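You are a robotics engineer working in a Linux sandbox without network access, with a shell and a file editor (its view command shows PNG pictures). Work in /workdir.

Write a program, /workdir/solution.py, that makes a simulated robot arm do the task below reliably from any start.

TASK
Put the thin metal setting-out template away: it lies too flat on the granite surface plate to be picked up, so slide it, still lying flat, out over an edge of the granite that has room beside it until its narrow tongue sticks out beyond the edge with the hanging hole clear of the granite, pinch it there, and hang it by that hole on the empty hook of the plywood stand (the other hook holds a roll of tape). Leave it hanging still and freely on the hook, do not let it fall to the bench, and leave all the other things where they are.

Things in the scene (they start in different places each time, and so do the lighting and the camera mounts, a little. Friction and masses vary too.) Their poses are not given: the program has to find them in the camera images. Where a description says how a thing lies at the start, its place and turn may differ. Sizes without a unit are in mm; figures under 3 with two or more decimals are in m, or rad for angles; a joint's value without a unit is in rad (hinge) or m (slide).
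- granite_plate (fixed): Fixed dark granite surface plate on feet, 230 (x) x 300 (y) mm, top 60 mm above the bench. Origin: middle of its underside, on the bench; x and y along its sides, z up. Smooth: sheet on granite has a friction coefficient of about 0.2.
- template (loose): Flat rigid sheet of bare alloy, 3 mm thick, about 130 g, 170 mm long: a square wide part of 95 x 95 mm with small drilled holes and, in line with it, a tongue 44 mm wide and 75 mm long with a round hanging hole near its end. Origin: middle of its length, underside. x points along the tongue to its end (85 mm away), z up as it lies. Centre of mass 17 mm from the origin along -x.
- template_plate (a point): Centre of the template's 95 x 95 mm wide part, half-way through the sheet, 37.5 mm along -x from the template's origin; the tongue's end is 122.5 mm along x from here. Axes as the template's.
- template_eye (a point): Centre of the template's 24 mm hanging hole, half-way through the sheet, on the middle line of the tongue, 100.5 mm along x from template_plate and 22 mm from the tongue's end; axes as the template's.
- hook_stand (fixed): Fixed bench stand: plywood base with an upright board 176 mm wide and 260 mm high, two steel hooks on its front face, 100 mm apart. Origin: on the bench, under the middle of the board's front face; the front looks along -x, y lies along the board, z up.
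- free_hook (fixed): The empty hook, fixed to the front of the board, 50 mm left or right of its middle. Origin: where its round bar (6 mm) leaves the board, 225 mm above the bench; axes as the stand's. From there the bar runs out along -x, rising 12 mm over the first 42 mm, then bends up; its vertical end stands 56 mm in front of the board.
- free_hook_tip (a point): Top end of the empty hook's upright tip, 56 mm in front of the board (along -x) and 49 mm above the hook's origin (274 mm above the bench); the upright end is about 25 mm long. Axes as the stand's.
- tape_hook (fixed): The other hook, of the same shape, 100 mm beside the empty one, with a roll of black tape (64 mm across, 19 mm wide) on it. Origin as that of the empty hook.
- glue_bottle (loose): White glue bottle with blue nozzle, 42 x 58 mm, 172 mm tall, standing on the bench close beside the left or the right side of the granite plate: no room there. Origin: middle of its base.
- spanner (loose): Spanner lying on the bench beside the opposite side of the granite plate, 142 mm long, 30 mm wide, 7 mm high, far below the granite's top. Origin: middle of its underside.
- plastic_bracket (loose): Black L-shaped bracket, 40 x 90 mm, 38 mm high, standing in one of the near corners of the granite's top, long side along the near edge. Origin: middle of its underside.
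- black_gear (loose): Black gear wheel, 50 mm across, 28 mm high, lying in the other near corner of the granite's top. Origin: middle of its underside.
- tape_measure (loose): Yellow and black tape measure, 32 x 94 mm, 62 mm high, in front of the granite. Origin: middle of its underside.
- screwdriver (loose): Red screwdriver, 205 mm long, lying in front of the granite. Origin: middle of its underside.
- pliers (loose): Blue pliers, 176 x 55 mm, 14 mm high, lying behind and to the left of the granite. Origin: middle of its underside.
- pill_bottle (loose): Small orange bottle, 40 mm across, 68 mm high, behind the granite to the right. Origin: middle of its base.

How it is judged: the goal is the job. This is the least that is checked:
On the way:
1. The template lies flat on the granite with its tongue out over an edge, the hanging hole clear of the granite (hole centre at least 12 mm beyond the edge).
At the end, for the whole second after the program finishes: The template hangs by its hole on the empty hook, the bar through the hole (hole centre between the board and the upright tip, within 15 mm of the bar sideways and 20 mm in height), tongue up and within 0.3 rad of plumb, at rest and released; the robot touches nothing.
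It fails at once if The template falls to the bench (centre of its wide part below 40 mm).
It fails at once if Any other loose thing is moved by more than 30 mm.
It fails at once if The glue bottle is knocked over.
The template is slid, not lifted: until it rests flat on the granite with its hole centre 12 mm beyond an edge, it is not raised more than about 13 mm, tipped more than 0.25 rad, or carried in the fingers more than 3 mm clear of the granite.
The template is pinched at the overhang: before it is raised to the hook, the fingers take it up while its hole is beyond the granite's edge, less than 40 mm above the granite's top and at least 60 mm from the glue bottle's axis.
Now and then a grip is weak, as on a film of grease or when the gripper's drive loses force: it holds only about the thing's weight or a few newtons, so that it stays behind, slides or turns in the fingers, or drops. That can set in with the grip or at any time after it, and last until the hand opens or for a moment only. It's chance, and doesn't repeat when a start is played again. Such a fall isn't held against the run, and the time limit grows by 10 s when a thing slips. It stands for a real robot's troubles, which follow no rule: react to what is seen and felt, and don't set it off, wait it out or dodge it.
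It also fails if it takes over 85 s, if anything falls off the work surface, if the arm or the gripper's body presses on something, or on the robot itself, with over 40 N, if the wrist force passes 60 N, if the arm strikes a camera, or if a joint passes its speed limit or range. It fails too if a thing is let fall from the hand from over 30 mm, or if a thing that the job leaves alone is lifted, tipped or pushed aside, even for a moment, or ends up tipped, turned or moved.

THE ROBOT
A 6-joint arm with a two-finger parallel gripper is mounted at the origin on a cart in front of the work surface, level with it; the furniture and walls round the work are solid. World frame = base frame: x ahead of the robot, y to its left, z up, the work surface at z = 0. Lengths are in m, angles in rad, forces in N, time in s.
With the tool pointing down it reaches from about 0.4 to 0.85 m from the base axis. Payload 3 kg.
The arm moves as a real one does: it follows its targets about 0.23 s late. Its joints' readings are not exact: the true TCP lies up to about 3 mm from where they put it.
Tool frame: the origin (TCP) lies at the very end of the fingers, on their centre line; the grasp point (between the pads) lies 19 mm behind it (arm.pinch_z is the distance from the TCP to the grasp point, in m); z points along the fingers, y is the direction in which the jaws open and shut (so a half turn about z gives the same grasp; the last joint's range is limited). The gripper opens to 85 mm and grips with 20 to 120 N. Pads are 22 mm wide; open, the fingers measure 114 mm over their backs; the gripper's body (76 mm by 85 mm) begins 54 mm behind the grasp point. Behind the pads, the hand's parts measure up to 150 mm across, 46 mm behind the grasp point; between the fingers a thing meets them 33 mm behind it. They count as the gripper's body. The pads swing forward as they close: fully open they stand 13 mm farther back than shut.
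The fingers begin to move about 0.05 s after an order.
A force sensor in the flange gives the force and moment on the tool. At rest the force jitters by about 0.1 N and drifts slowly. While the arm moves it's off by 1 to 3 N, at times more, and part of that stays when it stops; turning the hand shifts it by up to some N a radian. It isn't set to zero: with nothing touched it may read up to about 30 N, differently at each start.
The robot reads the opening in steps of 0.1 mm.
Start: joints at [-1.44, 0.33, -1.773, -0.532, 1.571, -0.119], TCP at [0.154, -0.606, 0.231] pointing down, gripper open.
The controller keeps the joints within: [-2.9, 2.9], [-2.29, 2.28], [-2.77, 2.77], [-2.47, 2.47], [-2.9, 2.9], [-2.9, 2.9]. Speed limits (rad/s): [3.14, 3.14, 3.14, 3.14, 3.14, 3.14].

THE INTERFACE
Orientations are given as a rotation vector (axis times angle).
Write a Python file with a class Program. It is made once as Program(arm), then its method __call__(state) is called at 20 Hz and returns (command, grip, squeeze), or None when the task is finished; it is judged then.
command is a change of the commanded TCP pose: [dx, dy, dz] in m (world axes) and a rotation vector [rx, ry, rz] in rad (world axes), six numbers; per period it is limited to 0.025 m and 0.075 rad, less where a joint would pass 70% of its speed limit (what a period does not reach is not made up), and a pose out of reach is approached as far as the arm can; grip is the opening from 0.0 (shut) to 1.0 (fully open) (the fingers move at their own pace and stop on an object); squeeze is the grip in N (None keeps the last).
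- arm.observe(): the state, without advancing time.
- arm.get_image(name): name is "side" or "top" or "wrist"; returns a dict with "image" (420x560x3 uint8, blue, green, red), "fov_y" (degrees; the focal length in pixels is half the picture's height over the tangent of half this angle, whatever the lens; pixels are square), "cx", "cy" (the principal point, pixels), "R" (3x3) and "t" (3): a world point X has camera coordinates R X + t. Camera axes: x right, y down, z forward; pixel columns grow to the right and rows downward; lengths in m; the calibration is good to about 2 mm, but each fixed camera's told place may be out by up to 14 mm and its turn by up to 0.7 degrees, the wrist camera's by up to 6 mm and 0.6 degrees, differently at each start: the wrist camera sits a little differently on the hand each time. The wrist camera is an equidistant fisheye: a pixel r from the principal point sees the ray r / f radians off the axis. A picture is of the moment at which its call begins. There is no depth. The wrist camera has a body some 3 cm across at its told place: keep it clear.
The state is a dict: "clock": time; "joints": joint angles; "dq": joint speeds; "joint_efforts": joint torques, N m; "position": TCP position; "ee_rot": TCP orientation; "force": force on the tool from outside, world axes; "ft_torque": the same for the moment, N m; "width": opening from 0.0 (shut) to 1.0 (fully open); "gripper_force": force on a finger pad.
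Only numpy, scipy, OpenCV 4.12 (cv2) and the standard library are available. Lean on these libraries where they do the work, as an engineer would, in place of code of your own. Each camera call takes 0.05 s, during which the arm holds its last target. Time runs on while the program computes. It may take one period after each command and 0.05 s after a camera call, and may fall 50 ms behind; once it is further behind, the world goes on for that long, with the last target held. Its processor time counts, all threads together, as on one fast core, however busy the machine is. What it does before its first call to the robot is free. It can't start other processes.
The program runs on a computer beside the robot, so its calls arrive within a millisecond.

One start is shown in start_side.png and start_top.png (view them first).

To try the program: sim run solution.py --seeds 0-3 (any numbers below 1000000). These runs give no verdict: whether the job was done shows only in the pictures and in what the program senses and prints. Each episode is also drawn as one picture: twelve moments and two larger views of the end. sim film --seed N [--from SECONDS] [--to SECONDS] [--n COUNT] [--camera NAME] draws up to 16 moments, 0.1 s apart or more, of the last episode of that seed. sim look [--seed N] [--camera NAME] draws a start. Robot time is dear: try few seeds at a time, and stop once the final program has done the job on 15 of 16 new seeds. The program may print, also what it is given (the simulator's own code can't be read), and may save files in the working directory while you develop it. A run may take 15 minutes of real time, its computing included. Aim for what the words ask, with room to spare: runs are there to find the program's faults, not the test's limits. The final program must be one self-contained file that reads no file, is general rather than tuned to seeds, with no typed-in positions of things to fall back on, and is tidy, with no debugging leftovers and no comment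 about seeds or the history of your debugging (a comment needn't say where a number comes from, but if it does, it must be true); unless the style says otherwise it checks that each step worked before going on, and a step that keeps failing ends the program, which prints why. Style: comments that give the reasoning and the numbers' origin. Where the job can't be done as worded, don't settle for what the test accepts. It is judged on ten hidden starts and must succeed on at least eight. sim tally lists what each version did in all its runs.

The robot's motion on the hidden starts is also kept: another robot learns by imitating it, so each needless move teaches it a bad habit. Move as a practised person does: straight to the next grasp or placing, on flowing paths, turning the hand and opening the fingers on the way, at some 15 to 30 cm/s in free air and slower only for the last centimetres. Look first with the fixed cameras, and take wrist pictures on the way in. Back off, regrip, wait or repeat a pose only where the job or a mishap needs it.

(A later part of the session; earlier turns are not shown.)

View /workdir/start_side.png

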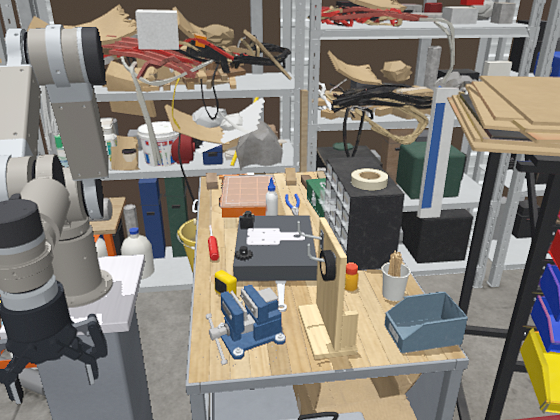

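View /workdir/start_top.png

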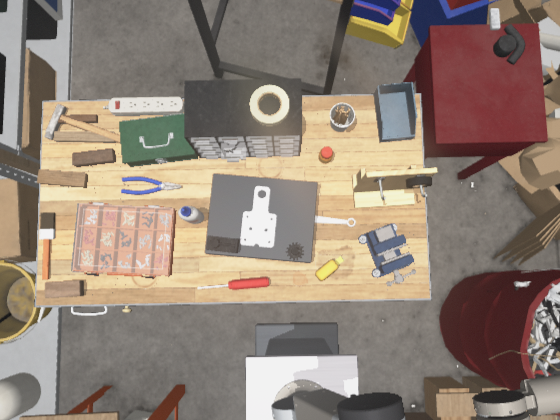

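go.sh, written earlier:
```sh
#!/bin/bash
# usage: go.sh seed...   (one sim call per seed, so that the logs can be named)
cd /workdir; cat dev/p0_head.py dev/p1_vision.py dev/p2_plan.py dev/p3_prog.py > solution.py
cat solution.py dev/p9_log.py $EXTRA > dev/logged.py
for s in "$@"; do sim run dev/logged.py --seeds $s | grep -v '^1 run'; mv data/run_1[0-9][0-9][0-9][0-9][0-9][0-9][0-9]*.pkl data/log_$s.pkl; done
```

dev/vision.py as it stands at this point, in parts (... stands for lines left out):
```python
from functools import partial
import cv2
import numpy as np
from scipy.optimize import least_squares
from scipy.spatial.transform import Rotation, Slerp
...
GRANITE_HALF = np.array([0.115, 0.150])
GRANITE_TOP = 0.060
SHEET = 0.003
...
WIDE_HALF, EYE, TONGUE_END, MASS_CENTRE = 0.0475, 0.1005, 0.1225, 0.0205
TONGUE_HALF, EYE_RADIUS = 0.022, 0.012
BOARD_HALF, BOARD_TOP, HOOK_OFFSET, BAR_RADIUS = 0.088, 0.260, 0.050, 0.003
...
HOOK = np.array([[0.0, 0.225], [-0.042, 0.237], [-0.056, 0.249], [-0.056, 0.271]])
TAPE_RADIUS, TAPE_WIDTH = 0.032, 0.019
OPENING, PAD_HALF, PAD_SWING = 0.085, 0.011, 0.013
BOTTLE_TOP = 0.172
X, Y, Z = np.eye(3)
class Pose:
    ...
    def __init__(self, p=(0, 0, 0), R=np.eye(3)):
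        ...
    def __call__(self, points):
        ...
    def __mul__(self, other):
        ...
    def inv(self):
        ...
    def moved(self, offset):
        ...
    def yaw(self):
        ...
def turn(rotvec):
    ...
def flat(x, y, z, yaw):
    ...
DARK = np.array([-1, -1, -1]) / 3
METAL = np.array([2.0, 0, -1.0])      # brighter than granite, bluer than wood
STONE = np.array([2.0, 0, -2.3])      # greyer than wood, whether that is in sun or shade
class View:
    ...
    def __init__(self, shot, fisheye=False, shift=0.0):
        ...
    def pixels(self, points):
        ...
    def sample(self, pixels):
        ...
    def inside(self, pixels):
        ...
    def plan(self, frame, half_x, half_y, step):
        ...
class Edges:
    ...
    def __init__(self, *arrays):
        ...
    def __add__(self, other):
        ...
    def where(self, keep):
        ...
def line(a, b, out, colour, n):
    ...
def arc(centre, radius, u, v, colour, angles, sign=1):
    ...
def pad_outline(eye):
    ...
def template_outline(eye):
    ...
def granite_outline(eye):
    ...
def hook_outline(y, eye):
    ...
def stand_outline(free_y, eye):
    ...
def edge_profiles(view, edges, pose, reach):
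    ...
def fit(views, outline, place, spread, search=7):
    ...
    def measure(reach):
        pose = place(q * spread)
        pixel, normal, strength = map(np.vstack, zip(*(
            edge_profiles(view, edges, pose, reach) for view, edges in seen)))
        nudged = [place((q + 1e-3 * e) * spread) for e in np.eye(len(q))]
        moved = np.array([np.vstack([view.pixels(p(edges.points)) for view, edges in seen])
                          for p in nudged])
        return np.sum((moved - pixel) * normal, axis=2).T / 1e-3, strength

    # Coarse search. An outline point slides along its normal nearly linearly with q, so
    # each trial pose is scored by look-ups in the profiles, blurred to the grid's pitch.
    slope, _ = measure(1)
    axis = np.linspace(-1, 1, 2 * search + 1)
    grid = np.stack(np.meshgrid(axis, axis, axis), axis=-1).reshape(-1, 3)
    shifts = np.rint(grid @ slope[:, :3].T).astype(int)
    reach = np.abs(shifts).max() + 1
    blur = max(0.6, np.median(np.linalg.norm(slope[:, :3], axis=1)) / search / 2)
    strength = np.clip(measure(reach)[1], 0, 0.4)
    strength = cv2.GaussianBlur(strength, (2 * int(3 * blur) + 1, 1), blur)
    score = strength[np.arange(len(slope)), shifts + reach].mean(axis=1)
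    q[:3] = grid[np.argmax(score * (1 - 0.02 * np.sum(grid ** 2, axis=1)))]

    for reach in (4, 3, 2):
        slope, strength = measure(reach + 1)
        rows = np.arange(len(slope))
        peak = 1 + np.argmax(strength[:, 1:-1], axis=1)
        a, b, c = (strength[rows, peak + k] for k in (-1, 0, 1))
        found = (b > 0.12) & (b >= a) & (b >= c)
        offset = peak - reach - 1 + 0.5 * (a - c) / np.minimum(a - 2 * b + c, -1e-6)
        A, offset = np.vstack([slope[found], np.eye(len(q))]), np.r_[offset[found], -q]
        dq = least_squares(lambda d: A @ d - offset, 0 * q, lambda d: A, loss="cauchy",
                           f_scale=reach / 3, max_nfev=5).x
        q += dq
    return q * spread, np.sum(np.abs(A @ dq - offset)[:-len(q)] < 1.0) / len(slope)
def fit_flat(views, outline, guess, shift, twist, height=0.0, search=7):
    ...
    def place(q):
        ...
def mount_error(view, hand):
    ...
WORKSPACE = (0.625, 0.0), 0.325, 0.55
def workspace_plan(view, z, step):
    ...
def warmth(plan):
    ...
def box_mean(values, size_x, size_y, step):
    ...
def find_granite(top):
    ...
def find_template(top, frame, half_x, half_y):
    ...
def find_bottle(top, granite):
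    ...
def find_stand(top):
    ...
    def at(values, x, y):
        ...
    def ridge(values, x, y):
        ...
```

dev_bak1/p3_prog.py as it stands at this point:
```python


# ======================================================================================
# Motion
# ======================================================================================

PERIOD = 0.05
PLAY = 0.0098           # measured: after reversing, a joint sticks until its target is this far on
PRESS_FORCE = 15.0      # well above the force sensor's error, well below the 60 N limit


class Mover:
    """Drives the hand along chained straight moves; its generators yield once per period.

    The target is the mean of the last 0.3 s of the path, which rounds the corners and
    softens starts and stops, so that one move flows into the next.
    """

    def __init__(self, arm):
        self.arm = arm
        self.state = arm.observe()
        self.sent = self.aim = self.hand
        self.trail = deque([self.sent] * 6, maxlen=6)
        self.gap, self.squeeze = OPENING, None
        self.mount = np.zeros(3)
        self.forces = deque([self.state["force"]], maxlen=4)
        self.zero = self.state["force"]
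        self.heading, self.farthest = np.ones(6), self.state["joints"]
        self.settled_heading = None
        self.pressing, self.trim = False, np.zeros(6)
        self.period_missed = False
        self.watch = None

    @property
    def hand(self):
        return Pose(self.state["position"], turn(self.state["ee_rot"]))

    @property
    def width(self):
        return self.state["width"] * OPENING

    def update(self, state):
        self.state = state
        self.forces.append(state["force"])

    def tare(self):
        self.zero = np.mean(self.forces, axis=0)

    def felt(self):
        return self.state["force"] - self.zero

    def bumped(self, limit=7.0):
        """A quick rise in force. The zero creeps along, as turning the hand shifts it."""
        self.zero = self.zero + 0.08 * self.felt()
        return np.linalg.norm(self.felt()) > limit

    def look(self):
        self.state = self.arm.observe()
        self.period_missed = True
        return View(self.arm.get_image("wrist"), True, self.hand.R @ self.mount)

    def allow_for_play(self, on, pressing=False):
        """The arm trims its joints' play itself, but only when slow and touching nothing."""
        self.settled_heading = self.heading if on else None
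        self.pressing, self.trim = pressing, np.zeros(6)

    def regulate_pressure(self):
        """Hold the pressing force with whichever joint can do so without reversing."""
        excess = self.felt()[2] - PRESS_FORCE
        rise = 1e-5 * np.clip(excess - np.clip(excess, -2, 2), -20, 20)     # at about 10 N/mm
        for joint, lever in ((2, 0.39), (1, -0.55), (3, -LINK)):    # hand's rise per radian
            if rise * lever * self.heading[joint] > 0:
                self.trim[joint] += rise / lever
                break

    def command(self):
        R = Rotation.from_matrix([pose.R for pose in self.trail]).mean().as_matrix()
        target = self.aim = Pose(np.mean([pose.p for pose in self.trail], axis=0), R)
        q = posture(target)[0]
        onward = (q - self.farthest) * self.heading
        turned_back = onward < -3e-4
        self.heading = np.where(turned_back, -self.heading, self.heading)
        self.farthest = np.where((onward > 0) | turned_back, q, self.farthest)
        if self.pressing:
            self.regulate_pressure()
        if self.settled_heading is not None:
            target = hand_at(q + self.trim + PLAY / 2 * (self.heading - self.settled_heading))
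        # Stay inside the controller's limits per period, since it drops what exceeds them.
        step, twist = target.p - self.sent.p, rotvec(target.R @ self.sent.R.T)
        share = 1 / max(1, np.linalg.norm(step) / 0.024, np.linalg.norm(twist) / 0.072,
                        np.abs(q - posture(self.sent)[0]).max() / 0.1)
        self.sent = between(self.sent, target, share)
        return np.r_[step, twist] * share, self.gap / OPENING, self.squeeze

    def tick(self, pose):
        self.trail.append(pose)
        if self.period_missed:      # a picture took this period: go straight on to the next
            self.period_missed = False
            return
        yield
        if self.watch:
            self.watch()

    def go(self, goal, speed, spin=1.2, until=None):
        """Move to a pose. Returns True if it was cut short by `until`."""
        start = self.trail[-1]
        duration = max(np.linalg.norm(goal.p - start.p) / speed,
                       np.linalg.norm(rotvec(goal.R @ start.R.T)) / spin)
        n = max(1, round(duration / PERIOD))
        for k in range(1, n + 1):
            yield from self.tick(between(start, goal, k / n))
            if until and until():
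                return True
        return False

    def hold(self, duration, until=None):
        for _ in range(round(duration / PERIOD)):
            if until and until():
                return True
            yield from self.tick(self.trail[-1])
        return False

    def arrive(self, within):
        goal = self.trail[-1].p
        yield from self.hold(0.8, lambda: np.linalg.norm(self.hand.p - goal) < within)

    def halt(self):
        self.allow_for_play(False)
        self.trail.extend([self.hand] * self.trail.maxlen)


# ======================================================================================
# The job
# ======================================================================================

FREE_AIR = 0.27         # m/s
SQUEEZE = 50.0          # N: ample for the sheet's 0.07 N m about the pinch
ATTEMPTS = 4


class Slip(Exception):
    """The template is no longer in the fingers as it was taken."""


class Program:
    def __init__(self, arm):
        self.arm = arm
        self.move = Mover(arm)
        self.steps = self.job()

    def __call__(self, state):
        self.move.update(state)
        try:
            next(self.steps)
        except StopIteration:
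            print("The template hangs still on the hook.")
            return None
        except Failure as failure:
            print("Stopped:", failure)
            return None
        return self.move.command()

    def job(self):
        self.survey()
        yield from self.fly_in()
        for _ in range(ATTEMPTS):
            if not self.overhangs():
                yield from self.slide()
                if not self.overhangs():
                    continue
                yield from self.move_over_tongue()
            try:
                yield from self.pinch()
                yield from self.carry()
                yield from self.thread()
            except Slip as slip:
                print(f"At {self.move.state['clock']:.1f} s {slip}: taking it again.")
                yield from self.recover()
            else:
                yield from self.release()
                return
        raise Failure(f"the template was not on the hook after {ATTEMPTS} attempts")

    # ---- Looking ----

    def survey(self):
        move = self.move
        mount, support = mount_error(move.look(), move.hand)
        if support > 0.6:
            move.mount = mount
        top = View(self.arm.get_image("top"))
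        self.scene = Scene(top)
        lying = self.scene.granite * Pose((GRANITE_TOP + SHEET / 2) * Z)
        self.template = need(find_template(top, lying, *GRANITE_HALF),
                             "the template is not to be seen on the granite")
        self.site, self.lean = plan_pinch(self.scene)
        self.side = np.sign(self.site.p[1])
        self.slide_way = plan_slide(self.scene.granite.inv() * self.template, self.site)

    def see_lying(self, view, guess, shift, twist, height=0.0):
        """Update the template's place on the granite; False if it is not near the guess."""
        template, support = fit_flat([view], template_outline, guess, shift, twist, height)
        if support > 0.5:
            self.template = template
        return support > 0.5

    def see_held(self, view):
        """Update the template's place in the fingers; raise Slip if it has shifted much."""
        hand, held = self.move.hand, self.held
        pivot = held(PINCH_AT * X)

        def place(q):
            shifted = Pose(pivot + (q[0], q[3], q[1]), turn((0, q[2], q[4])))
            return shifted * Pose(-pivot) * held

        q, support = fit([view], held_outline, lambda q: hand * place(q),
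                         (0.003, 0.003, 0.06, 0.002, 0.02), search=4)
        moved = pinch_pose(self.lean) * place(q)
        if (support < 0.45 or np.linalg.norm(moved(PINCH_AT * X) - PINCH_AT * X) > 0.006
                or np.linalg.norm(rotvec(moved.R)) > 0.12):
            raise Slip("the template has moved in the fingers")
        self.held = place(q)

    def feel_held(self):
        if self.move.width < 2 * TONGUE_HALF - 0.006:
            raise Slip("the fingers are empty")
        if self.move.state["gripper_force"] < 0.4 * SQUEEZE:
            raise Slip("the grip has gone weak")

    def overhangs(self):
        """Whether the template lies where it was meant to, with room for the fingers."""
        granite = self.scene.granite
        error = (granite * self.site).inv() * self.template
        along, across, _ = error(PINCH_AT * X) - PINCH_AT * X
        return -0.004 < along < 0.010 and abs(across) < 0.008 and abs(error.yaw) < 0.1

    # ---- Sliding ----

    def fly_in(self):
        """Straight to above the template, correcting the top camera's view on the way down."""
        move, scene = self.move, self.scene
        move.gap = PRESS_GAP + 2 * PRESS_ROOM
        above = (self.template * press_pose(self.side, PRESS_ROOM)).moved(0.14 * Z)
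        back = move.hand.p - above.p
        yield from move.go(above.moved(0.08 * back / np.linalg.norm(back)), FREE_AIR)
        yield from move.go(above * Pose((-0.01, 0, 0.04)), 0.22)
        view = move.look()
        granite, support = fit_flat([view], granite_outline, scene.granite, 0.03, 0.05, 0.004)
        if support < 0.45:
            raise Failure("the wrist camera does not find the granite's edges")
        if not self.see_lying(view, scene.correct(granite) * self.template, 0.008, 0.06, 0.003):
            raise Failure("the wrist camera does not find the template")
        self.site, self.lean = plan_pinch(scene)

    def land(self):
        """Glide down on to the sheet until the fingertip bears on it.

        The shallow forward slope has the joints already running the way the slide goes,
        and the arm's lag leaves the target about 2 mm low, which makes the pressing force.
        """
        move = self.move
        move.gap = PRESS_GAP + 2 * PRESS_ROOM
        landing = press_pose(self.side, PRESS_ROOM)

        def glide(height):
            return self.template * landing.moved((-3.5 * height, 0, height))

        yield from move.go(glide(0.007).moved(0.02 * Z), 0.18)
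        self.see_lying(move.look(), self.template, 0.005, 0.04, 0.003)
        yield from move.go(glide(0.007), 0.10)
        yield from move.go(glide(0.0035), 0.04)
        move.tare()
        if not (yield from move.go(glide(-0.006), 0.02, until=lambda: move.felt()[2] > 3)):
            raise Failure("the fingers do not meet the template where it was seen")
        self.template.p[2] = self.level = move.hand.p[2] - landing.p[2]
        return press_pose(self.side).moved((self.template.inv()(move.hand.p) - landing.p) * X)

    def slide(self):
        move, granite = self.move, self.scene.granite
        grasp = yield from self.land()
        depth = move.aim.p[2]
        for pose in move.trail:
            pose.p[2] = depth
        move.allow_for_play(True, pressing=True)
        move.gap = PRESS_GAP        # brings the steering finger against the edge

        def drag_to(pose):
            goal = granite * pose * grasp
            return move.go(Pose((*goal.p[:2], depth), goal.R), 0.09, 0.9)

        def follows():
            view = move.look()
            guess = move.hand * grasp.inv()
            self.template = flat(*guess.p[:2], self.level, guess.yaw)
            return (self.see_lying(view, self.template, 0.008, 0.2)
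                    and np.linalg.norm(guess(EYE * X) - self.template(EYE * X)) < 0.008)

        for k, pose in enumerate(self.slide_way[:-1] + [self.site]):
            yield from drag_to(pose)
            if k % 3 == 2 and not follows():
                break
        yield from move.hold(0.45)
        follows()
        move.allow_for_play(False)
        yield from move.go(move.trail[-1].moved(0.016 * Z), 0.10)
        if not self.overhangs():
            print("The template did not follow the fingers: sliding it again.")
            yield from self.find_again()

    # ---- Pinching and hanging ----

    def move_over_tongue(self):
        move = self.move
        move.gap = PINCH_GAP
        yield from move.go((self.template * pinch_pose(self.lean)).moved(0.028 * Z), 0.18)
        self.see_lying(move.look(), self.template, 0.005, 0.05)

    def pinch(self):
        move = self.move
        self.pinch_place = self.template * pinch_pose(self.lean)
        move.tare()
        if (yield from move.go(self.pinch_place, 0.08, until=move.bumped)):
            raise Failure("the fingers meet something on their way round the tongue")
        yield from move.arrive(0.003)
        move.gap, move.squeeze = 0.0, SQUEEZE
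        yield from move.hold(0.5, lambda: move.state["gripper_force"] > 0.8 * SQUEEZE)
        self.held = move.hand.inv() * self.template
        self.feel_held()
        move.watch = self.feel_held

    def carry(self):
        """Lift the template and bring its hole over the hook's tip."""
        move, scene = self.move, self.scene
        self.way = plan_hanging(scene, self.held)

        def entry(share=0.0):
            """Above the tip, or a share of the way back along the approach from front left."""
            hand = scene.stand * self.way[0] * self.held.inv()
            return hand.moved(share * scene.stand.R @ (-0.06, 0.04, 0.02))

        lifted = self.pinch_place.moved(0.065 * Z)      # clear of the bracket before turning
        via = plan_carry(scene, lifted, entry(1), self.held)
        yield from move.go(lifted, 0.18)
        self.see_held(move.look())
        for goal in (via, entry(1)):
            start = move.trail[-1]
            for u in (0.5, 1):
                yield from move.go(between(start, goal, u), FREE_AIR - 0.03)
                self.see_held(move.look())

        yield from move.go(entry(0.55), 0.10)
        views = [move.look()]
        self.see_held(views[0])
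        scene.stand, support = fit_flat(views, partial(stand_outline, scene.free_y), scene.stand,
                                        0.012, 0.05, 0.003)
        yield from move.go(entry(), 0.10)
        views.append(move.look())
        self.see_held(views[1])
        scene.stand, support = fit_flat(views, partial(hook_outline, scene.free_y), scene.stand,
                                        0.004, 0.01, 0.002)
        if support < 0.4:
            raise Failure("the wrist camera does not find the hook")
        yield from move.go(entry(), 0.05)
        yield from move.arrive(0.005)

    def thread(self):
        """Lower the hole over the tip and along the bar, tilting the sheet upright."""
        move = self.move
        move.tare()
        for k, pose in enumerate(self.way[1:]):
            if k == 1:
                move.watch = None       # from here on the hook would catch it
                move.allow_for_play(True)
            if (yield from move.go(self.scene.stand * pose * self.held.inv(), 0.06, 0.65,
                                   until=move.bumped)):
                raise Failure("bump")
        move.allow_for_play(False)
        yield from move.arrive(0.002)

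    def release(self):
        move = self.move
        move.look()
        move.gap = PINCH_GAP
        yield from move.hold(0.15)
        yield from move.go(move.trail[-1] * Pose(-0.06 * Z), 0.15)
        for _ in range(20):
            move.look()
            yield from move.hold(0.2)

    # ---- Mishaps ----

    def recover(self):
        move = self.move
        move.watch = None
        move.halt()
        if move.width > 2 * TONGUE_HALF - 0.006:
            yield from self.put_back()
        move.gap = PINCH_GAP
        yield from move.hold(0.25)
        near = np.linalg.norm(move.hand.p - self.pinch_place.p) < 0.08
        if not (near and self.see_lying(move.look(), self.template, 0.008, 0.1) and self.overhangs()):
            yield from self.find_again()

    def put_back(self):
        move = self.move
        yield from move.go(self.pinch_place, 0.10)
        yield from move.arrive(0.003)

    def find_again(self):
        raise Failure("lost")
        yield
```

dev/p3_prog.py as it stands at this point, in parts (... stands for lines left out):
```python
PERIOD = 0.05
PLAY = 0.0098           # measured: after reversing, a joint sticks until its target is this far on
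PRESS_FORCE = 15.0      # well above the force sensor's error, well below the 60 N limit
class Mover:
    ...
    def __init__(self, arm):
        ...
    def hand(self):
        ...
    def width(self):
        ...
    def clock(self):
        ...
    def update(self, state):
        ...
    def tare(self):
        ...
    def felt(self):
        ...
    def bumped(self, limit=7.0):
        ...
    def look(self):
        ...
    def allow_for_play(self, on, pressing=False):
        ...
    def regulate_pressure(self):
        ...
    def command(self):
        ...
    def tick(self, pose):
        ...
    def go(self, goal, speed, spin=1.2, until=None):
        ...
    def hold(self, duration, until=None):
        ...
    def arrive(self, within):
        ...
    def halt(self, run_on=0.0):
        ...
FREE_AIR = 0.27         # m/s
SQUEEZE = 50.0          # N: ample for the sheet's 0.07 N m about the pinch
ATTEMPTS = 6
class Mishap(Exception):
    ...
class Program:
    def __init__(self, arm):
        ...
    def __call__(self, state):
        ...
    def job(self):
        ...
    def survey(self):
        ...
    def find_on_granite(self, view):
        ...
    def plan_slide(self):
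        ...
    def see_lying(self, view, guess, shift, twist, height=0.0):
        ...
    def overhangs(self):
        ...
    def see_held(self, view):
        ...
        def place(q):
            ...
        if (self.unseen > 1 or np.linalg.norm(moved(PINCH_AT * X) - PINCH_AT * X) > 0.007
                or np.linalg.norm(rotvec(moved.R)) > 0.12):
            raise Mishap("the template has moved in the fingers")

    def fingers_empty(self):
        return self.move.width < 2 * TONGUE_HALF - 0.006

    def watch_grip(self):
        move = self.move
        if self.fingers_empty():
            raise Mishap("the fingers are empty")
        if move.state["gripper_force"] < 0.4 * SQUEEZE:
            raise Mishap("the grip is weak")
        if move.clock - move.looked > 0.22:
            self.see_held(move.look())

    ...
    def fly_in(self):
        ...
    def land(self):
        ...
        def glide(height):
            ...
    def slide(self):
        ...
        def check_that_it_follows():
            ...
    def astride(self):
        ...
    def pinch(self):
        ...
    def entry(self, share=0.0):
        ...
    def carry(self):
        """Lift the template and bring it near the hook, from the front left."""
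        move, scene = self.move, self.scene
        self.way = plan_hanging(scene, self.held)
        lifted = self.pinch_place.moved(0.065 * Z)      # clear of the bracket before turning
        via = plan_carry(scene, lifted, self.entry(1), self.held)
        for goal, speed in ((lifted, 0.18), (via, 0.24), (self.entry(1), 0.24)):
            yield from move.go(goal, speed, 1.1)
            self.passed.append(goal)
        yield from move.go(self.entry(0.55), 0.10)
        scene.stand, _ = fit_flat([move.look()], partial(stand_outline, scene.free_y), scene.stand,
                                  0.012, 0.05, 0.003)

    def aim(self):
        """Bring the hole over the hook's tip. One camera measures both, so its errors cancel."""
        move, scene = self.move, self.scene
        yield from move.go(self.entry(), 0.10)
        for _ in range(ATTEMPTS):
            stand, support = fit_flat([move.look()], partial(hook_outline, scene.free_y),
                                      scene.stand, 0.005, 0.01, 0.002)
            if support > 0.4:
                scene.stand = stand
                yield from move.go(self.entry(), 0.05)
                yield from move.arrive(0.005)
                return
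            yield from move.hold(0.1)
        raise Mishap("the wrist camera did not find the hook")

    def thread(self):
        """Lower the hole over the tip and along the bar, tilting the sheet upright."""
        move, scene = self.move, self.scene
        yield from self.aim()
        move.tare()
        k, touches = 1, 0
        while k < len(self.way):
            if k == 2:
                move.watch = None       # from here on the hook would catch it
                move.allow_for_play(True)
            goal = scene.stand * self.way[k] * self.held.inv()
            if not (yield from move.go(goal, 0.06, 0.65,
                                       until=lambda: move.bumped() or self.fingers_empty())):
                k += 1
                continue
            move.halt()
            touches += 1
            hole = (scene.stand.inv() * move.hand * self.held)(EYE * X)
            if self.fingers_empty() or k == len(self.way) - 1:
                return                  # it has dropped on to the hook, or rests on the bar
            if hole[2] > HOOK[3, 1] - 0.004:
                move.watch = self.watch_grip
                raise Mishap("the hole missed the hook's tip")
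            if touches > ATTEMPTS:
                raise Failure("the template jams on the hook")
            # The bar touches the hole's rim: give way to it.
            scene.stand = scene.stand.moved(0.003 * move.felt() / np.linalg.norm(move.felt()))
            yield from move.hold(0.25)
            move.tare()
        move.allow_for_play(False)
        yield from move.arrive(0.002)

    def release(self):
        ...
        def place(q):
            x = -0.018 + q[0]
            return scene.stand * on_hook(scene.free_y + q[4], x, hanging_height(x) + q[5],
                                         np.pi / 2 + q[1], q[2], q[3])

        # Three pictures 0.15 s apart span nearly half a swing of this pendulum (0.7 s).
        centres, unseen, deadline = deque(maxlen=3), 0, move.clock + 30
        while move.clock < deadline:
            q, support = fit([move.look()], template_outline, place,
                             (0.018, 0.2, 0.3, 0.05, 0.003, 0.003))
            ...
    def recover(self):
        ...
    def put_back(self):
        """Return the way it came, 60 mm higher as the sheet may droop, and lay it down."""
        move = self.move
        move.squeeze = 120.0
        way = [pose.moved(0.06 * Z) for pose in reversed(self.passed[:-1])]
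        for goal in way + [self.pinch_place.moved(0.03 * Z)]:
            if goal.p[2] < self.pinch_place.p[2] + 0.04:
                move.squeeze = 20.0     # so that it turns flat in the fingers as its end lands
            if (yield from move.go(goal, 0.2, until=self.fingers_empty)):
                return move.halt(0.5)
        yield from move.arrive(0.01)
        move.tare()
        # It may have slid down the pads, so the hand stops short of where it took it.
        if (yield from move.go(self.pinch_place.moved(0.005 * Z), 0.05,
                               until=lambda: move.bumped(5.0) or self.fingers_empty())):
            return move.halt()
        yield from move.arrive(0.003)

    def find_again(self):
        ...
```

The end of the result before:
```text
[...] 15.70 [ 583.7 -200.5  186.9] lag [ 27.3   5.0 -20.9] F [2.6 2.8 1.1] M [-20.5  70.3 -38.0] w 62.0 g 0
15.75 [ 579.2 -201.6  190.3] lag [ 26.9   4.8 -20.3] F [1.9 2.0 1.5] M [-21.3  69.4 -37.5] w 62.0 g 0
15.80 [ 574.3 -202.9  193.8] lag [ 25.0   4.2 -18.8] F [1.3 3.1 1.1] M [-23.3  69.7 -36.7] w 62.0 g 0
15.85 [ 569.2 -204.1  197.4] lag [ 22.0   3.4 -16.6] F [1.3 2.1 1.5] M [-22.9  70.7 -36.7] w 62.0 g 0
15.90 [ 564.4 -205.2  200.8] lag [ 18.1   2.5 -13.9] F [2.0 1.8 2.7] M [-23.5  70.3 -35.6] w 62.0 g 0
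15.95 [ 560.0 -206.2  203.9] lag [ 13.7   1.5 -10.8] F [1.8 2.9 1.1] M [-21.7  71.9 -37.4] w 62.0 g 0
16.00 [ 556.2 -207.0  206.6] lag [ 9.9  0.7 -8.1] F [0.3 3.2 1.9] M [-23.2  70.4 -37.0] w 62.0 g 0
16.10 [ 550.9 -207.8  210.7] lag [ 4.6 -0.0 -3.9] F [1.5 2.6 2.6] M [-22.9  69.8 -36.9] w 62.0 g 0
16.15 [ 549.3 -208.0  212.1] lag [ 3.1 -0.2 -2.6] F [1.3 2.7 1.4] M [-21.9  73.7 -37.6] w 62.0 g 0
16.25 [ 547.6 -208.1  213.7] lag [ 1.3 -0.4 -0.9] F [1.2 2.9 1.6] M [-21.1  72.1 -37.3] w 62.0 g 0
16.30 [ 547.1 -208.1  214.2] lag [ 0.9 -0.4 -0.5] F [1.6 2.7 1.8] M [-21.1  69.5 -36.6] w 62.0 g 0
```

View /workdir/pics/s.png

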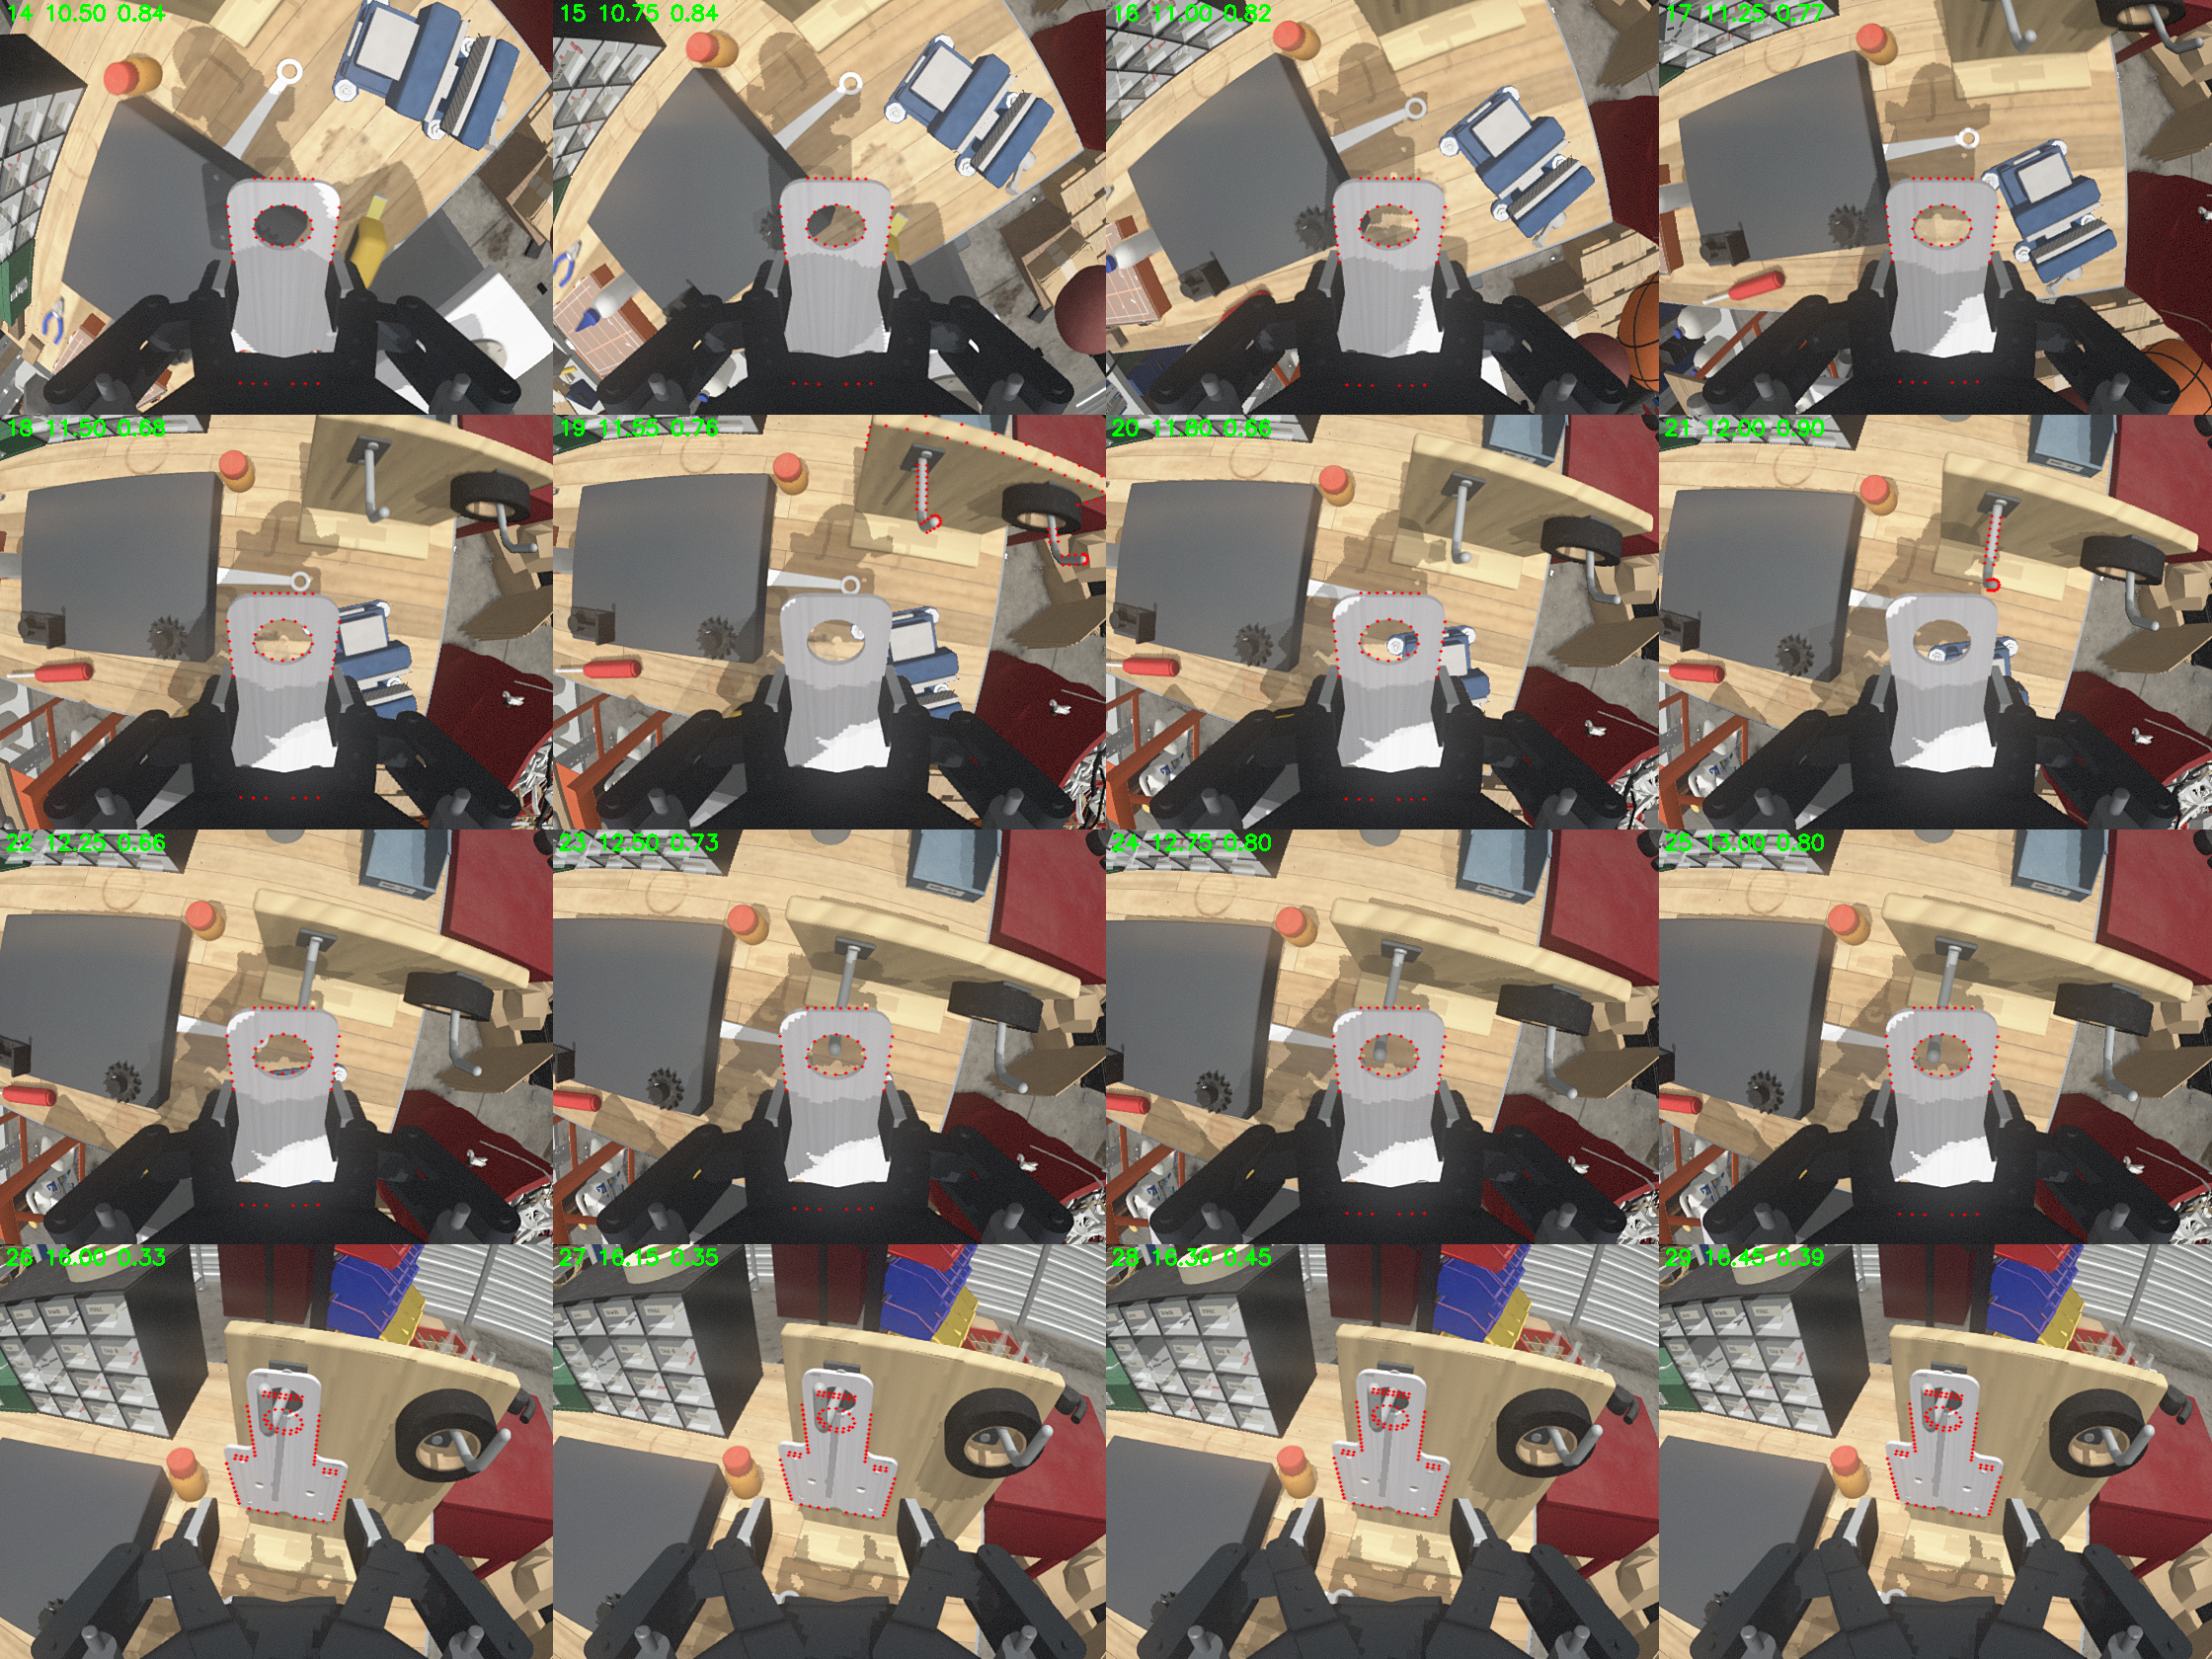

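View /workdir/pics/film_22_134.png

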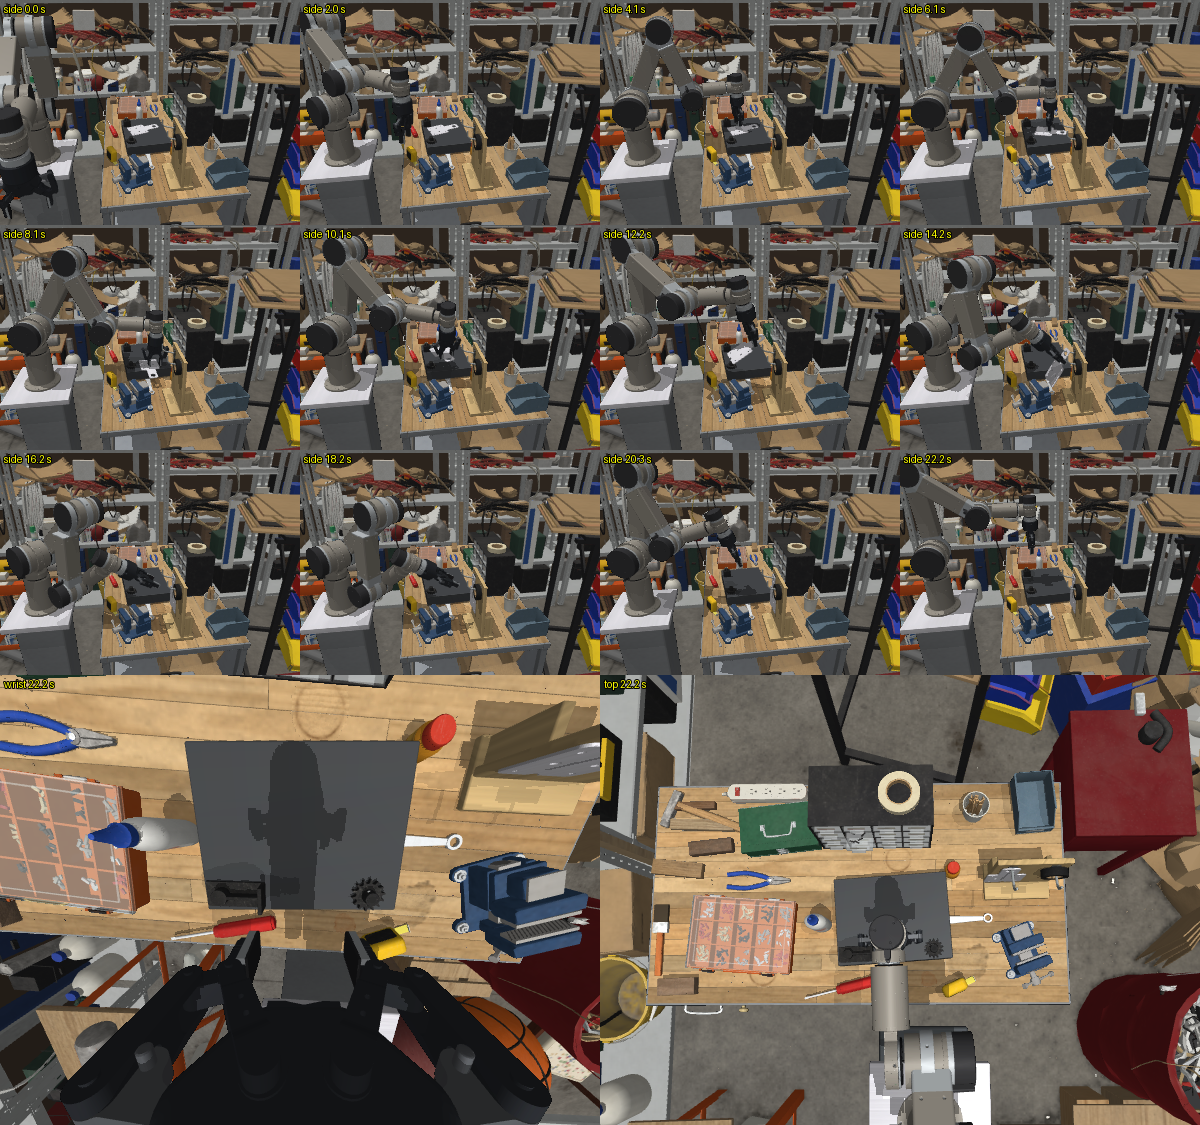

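```bash
cd /workdir && python3 - <<'EOF'
import pickle,numpy as np
for s,spans in ((0,((8.2,9.2),(12.8,15.3))),(5,((8.7,9.6),(12.9,15.1))),(138,((8.6,9.5),(13.0,15.9))),(134,((8.3,9.1),(12.6,14.4)))):
  log,pics=pickle.load(open(f'data/log_{s}.pkl','rb'))
  for a,b in spans:
    L=[l for l in log if a-.2<=l['clock']<=b]; z=np.mean([l['force'] for l in L[:4]],0); o=[]
    for l in L[4:]:
        z=z+.08*(l['force']-z); o.append(np.linalg.norm(l['force']-z))
    print(s,a,np.round(o,1))
EOF
```

```text
0 8.2 [1.1 1.5 1.4 1.2 1.6 1.6 0.4 1.5 0.8 0.4 0.7 0.9 0.8 0.8 1.2 0.9 0.8 0.7
 0.9]
0 12.8 [0.7 0.7 0.3 0.5 0.7 0.8 0.7 0.4 0.5 1.1 0.6 0.8 0.8 1.1 0.8 0.3 1.  0.6
 1.  1.7 0.3 0.8 0.9 1.9 1.5 1.5 1.6 1.5 1.8 2.4 1.4 2.3 2.2 2.1 1.6 1.7
 1.6 1.6 1.4 1.3 0.9 1.  1.2 1.4 2.1 2.2 1.9]
5 8.7 [1.4 0.9 2.1 1.5 1.1 1.5 1.  2.1 1.  0.9 0.8 1.  0.8 0.7 0.8 1.2 0.8 0.8]
5 12.9 [0.4 0.5 0.5 0.9 0.7 1.  0.4 0.4 0.3 0.7 0.7 0.3 0.9 0.5 0.4 0.9 1.2 0.6
 1.3 0.6 1.  0.6 1.5 2.3 1.4 1.1 1.3 1.8 1.8 1.2 1.5 1.6 2.1 1.8 0.8 1.4
 2.2 1.9 1.1 2.4 1.  1.4 1.6 2.4]
138 8.6 [2.2 0.9 1.2 1.  0.8 0.6 0.9 1.4 1.2 0.4 0.4 0.6 0.4 0.6 1.  0.2 0.3]
138 13.0 [0.6 1.  0.2 0.1 1.  1.1 0.9 0.7 0.6 1.1 0.6 0.7 0.9 1.4 0.6 0.6 0.4 0.6
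 0.3 0.6 0.9 0.3 0.6 1.6 1.  1.  0.5 0.9 0.6 0.3 0.9 0.7 0.8 0.8 0.9 1.2
 0.7 0.8 1.  0.9 0.6 1.1 0.5 1.  1.  0.8 0.7 1.  0.8 1.1 0.6 0.4 1.  0.3
 1.2]
134 8.3 [0.8 1.1 1.5 1.5 1.4 0.7 1.4 0.7 0.5 0.7 0.5 0.7 0.8 0.3 0.5]
134 12.6 [0.7 0.6 0.2 0.3 0.4 0.7 1.3 0.4 0.9 1.2 0.6 0.5 0.5 0.5 0.9 1.1 0.7 0.9
 0.9 0.4 0.6 0.4 0.3 1.  1.  2.2 0.9 1.2 4.1 5.6 5.5 5.4 4.7 5.5]
```

```bash
cd /workdir && python3 - <<'EOF'
p=open('dev/p1_vision.py').read()
p=p.replace('''        dq = least_squares(lambda d: A @ d - offset, 0 * q, lambda d: A, loss="cauchy",
                           f_scale=reach / 3, max_nfev=5).x
''','''        dq = least_squares(lambda d: A @ d - offset, 0 * q, lambda d: A, loss="cauchy",
                           f_scale=reach / 3, max_nfev=5).x
        dq = np.clip(q + dq, -2, 2) - q
''')
open('dev/p1_vision.py','w').write(p)
p=open('dev/p3_prog.py').read()
p=p.replace('''    def bumped(self, limit=7.0):
        """A quick rise in force. The zero creeps along, as turning the hand shifts it."""
        self.zero = self.zero + 0.08 * self.felt()
        return np.linalg.norm(self.felt()) > limit
''','''    def bumped(self):
        """A quick rise in force, twice what free moves were measured to give (2.4 N).

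        The zero creeps along, as turning the hand shifts it.
        """
        self.zero = self.zero + 0.08 * self.felt()
        return np.linalg.norm(self.felt()) > 4.8
''')
p=p.replace('''    def hold(self, duration, until=None):
        for _ in range(round(duration / PERIOD)):
            if until and until():
                return True
            yield from self.tick(self.trail[-1])
        return False

    def arrive(self, within):
        goal = self.trail[-1].p
        yield from self.hold(0.8, lambda: np.linalg.norm(self.hand.p - goal) < within)
''','''    def hold(self, duration, until=None):
        for _ in range(round(duration / PERIOD)):
            if until and until():
                return
            yield from self.tick(self.trail[-1])

    def arrive(self, within, until=None):
        """Let the hand catch up with its target. Returns True if cut short by `until`."""
        for _ in range(round(0.8 / PERIOD)):
            if np.linalg.norm(self.hand.p - self.trail[-1].p) < within:
                break
            yield from self.tick(self.trail[-1])
            if until and until():
                return True
        return False
''')
p=p.replace('''        if (yield from move.go(self.pinch_place, 0.08, until=move.bumped)):
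            raise Mishap("the fingers met something on their way round the tongue")
        yield from move.arrive(0.003)
''','''        if ((yield from move.go(self.pinch_place, 0.08, until=move.bumped))
                or (yield from move.arrive(0.003, until=move.bumped))):
            raise Mishap("the fingers met something on their way round the tongue")
''')
p=p.replace('''        move.allow_for_play(False)
        yield from move.arrive(0.002)
''','''        move.allow_for_play(False)
        if (yield from move.arrive(0.002, until=move.bumped)):
            move.halt()
''')
p=p.replace('''        if (yield from move.go(self.pinch_place.moved(0.005 * Z), 0.05,
                               until=lambda: move.bumped(5.0) or self.fingers_empty())):
            return move.halt()
        yield from move.arrive(0.003)
''','''        if ((yield from move.go(self.pinch_place.moved(0.005 * Z), 0.05, until=self.met_or_lost))
                or (yield from move.arrive(0.003, until=self.met_or_lost))):
            move.halt()
''')
p=p.replace('''            if not (yield from move.go(goal, 0.06, 0.65,
                                       until=lambda: move.bumped() or self.fingers_empty())):
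''','''            if not (yield from move.go(goal, 0.06, 0.65, until=self.met_or_lost)):
''')
p=p.replace('''    def watch_grip(self):''','''    def met_or_lost(self):
        return self.move.bumped() or self.fingers_empty()

    def watch_grip(self):''')
p=p.replace('''        scene.stand, _ = fit_flat([move.look()], partial(stand_outline, scene.free_y), scene.stand,
                                  0.012, 0.05, 0.003)
''','''        stand, support = fit_flat([move.look()], partial(stand_outline, scene.free_y), scene.stand,
                                  0.012, 0.05, 0.002)
        if support > 0.4:
            scene.stand = stand
''')
p=p.replace('''            stand, support = fit_flat([move.look()], partial(hook_outline, scene.free_y),
                                      scene.stand, 0.005, 0.01, 0.002)''','''            # From above, the hook alone does not tell its height: that stays as it is.
            stand, support = fit_flat([move.look()], partial(hook_outline, scene.free_y),
                                      scene.stand, 0.005, 0.01)''')
p=p.replace('''            return scene.stand * on_hook(scene.free_y + q[4], x, hanging_height(x) + q[5],
                                         np.pi / 2 + q[1], q[2], q[3])
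''','''            return scene.stand * on_hook(scene.free_y + q[3], x, hanging_height(x) + q[1],
                                         np.pi / 2 + q[2], q[4], q[5])
''')
p=p.replace("(0.018, 0.2, 0.3, 0.05, 0.003, 0.003))","(0.018, 0.008, 0.15, 0.003, 0.2, 0.05))")
open('dev/p3_prog.py','w').write(p)
EOF
bash dev/go.sh 134 121 | grep -v held
```

```text
seed 134: ran (20.48 s, 0.08 s of it while the program computed)
  peaks (forces smoothed over 0.04 s; joint_speed as a share of its limit): {'wrist_N': 32.08, 'joint_speed': 0.42}
  printed:
    0.00 pad [ 3.9 -3.1  1.2] 0.93
    3.18 granite [ 4.8 19.2 -5.6 -0.1] 0.65
    3.18 template [-2.3 -3.3  3.6 -0.2] 0.89
    3.63 template [-0.1 -0.4  2.3 -1.3] 0.98
    5.68 template [ 0.5  0.7 -4.2  0. ] 0.68
    6.28 template [0.6 0.2 3.6 0. ] 0.76
    6.88 template [ 0.6 -0.2  5.2  0. ] 0.74
    7.73 template [ 0.2 -0.4  4.4  0. ] 0.72
    8.13 template [ -0.7  -1.7 -17.4   0. ] 0.69
    11.48 stand [-1.3 -4.   3.3 -0.1] 0.76
    11.98 hook [-0.2 -0.9 -9.3  0. ] 0.87
    17.93 template [12.8 -3.1 -3.1  2.4  2.9 38.2] 0.72
    18.08 template [ 13.4  -3.5  -5.    3.2   2.4 -13.5] 0.72
    18.23 template [13.6 -3.4 -5.4  3.1  2.9 -7.9] 0.72
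    18.38 template [13.2 -3.3 -3.7  2.6  3.7 25.9] 0.71
    18.53 template [13.3 -3.3 -3.6  2.5  3.9 33.2] 0.72
    18.68 template [13.3 -3.4 -3.8  2.7  4.7 19.3] 0.72
    18.83 template [13.4 -3.4 -3.8  2.8  3.9 11.5] 0.71
    18.98 template [13.4 -3.4 -3.8  2.8  3.7 11.6] 0.71
    19.13 template [13.3 -3.4 -3.7  2.8  3.6 11.7] 0.71
    The template hangs still on the hook.
    lean 0.26 side -1
seed 134 drawn, picture: /workdir/pics/film_24_134.png
seed 121: ran (17.4 s, 0.1 s of it while the program computed)
  peaks (forces smoothed over 0.04 s; joint_speed as a share of its limit): {'wrist_N': 21.99, 'joint_speed': 0.41}
  printed:
    0.00 pad [ 4.9  4.7 -3.6] 0.98
    3.10 granite [12.8 14.5  7.7  1.3] 0.53
    3.10 template [-3.3 -3.9  1.3 -0.6] 1.00
    3.50 template [ 0.7 -0.2  0.3 -0.6] 1.00
    5.65 template [0.3 0.6 3.9 0. ] 0.63
    6.25 template [ 0.3  0.1 13.1  0. ] 0.76
    6.85 template [ 0.4 -0.1 13.1  0. ] 0.72
    7.70 template [ 0.2 -0.3 13.1  0. ] 0.65
    8.20 template [ -1.8  -1.5 -24.6   0. ] 0.68
    11.65 stand [-4.5 -4.6  5.3 -1.8] 0.73
    12.05 hook [-0.6 -0.5 -5.1  0. ] 0.87
    15.60 template [15.2 -0.4 -4.3  0.4 -4.5 37.7] 0.83
    15.75 template [15.2 -0.2 -2.9  0.6 -5.3 21.8] 0.78
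    15.90 template [15.3 -0.2 -2.5  0.6 -5.5 20.3] 0.75
    16.05 template [15.2 -0.2 -2.4  0.6 -5.1 21.1] 0.77
    The template hangs still on the hook.
    lean 0.38 side -1
seed 121 drawn, picture: /workdir/pics/film_25_121.png
```

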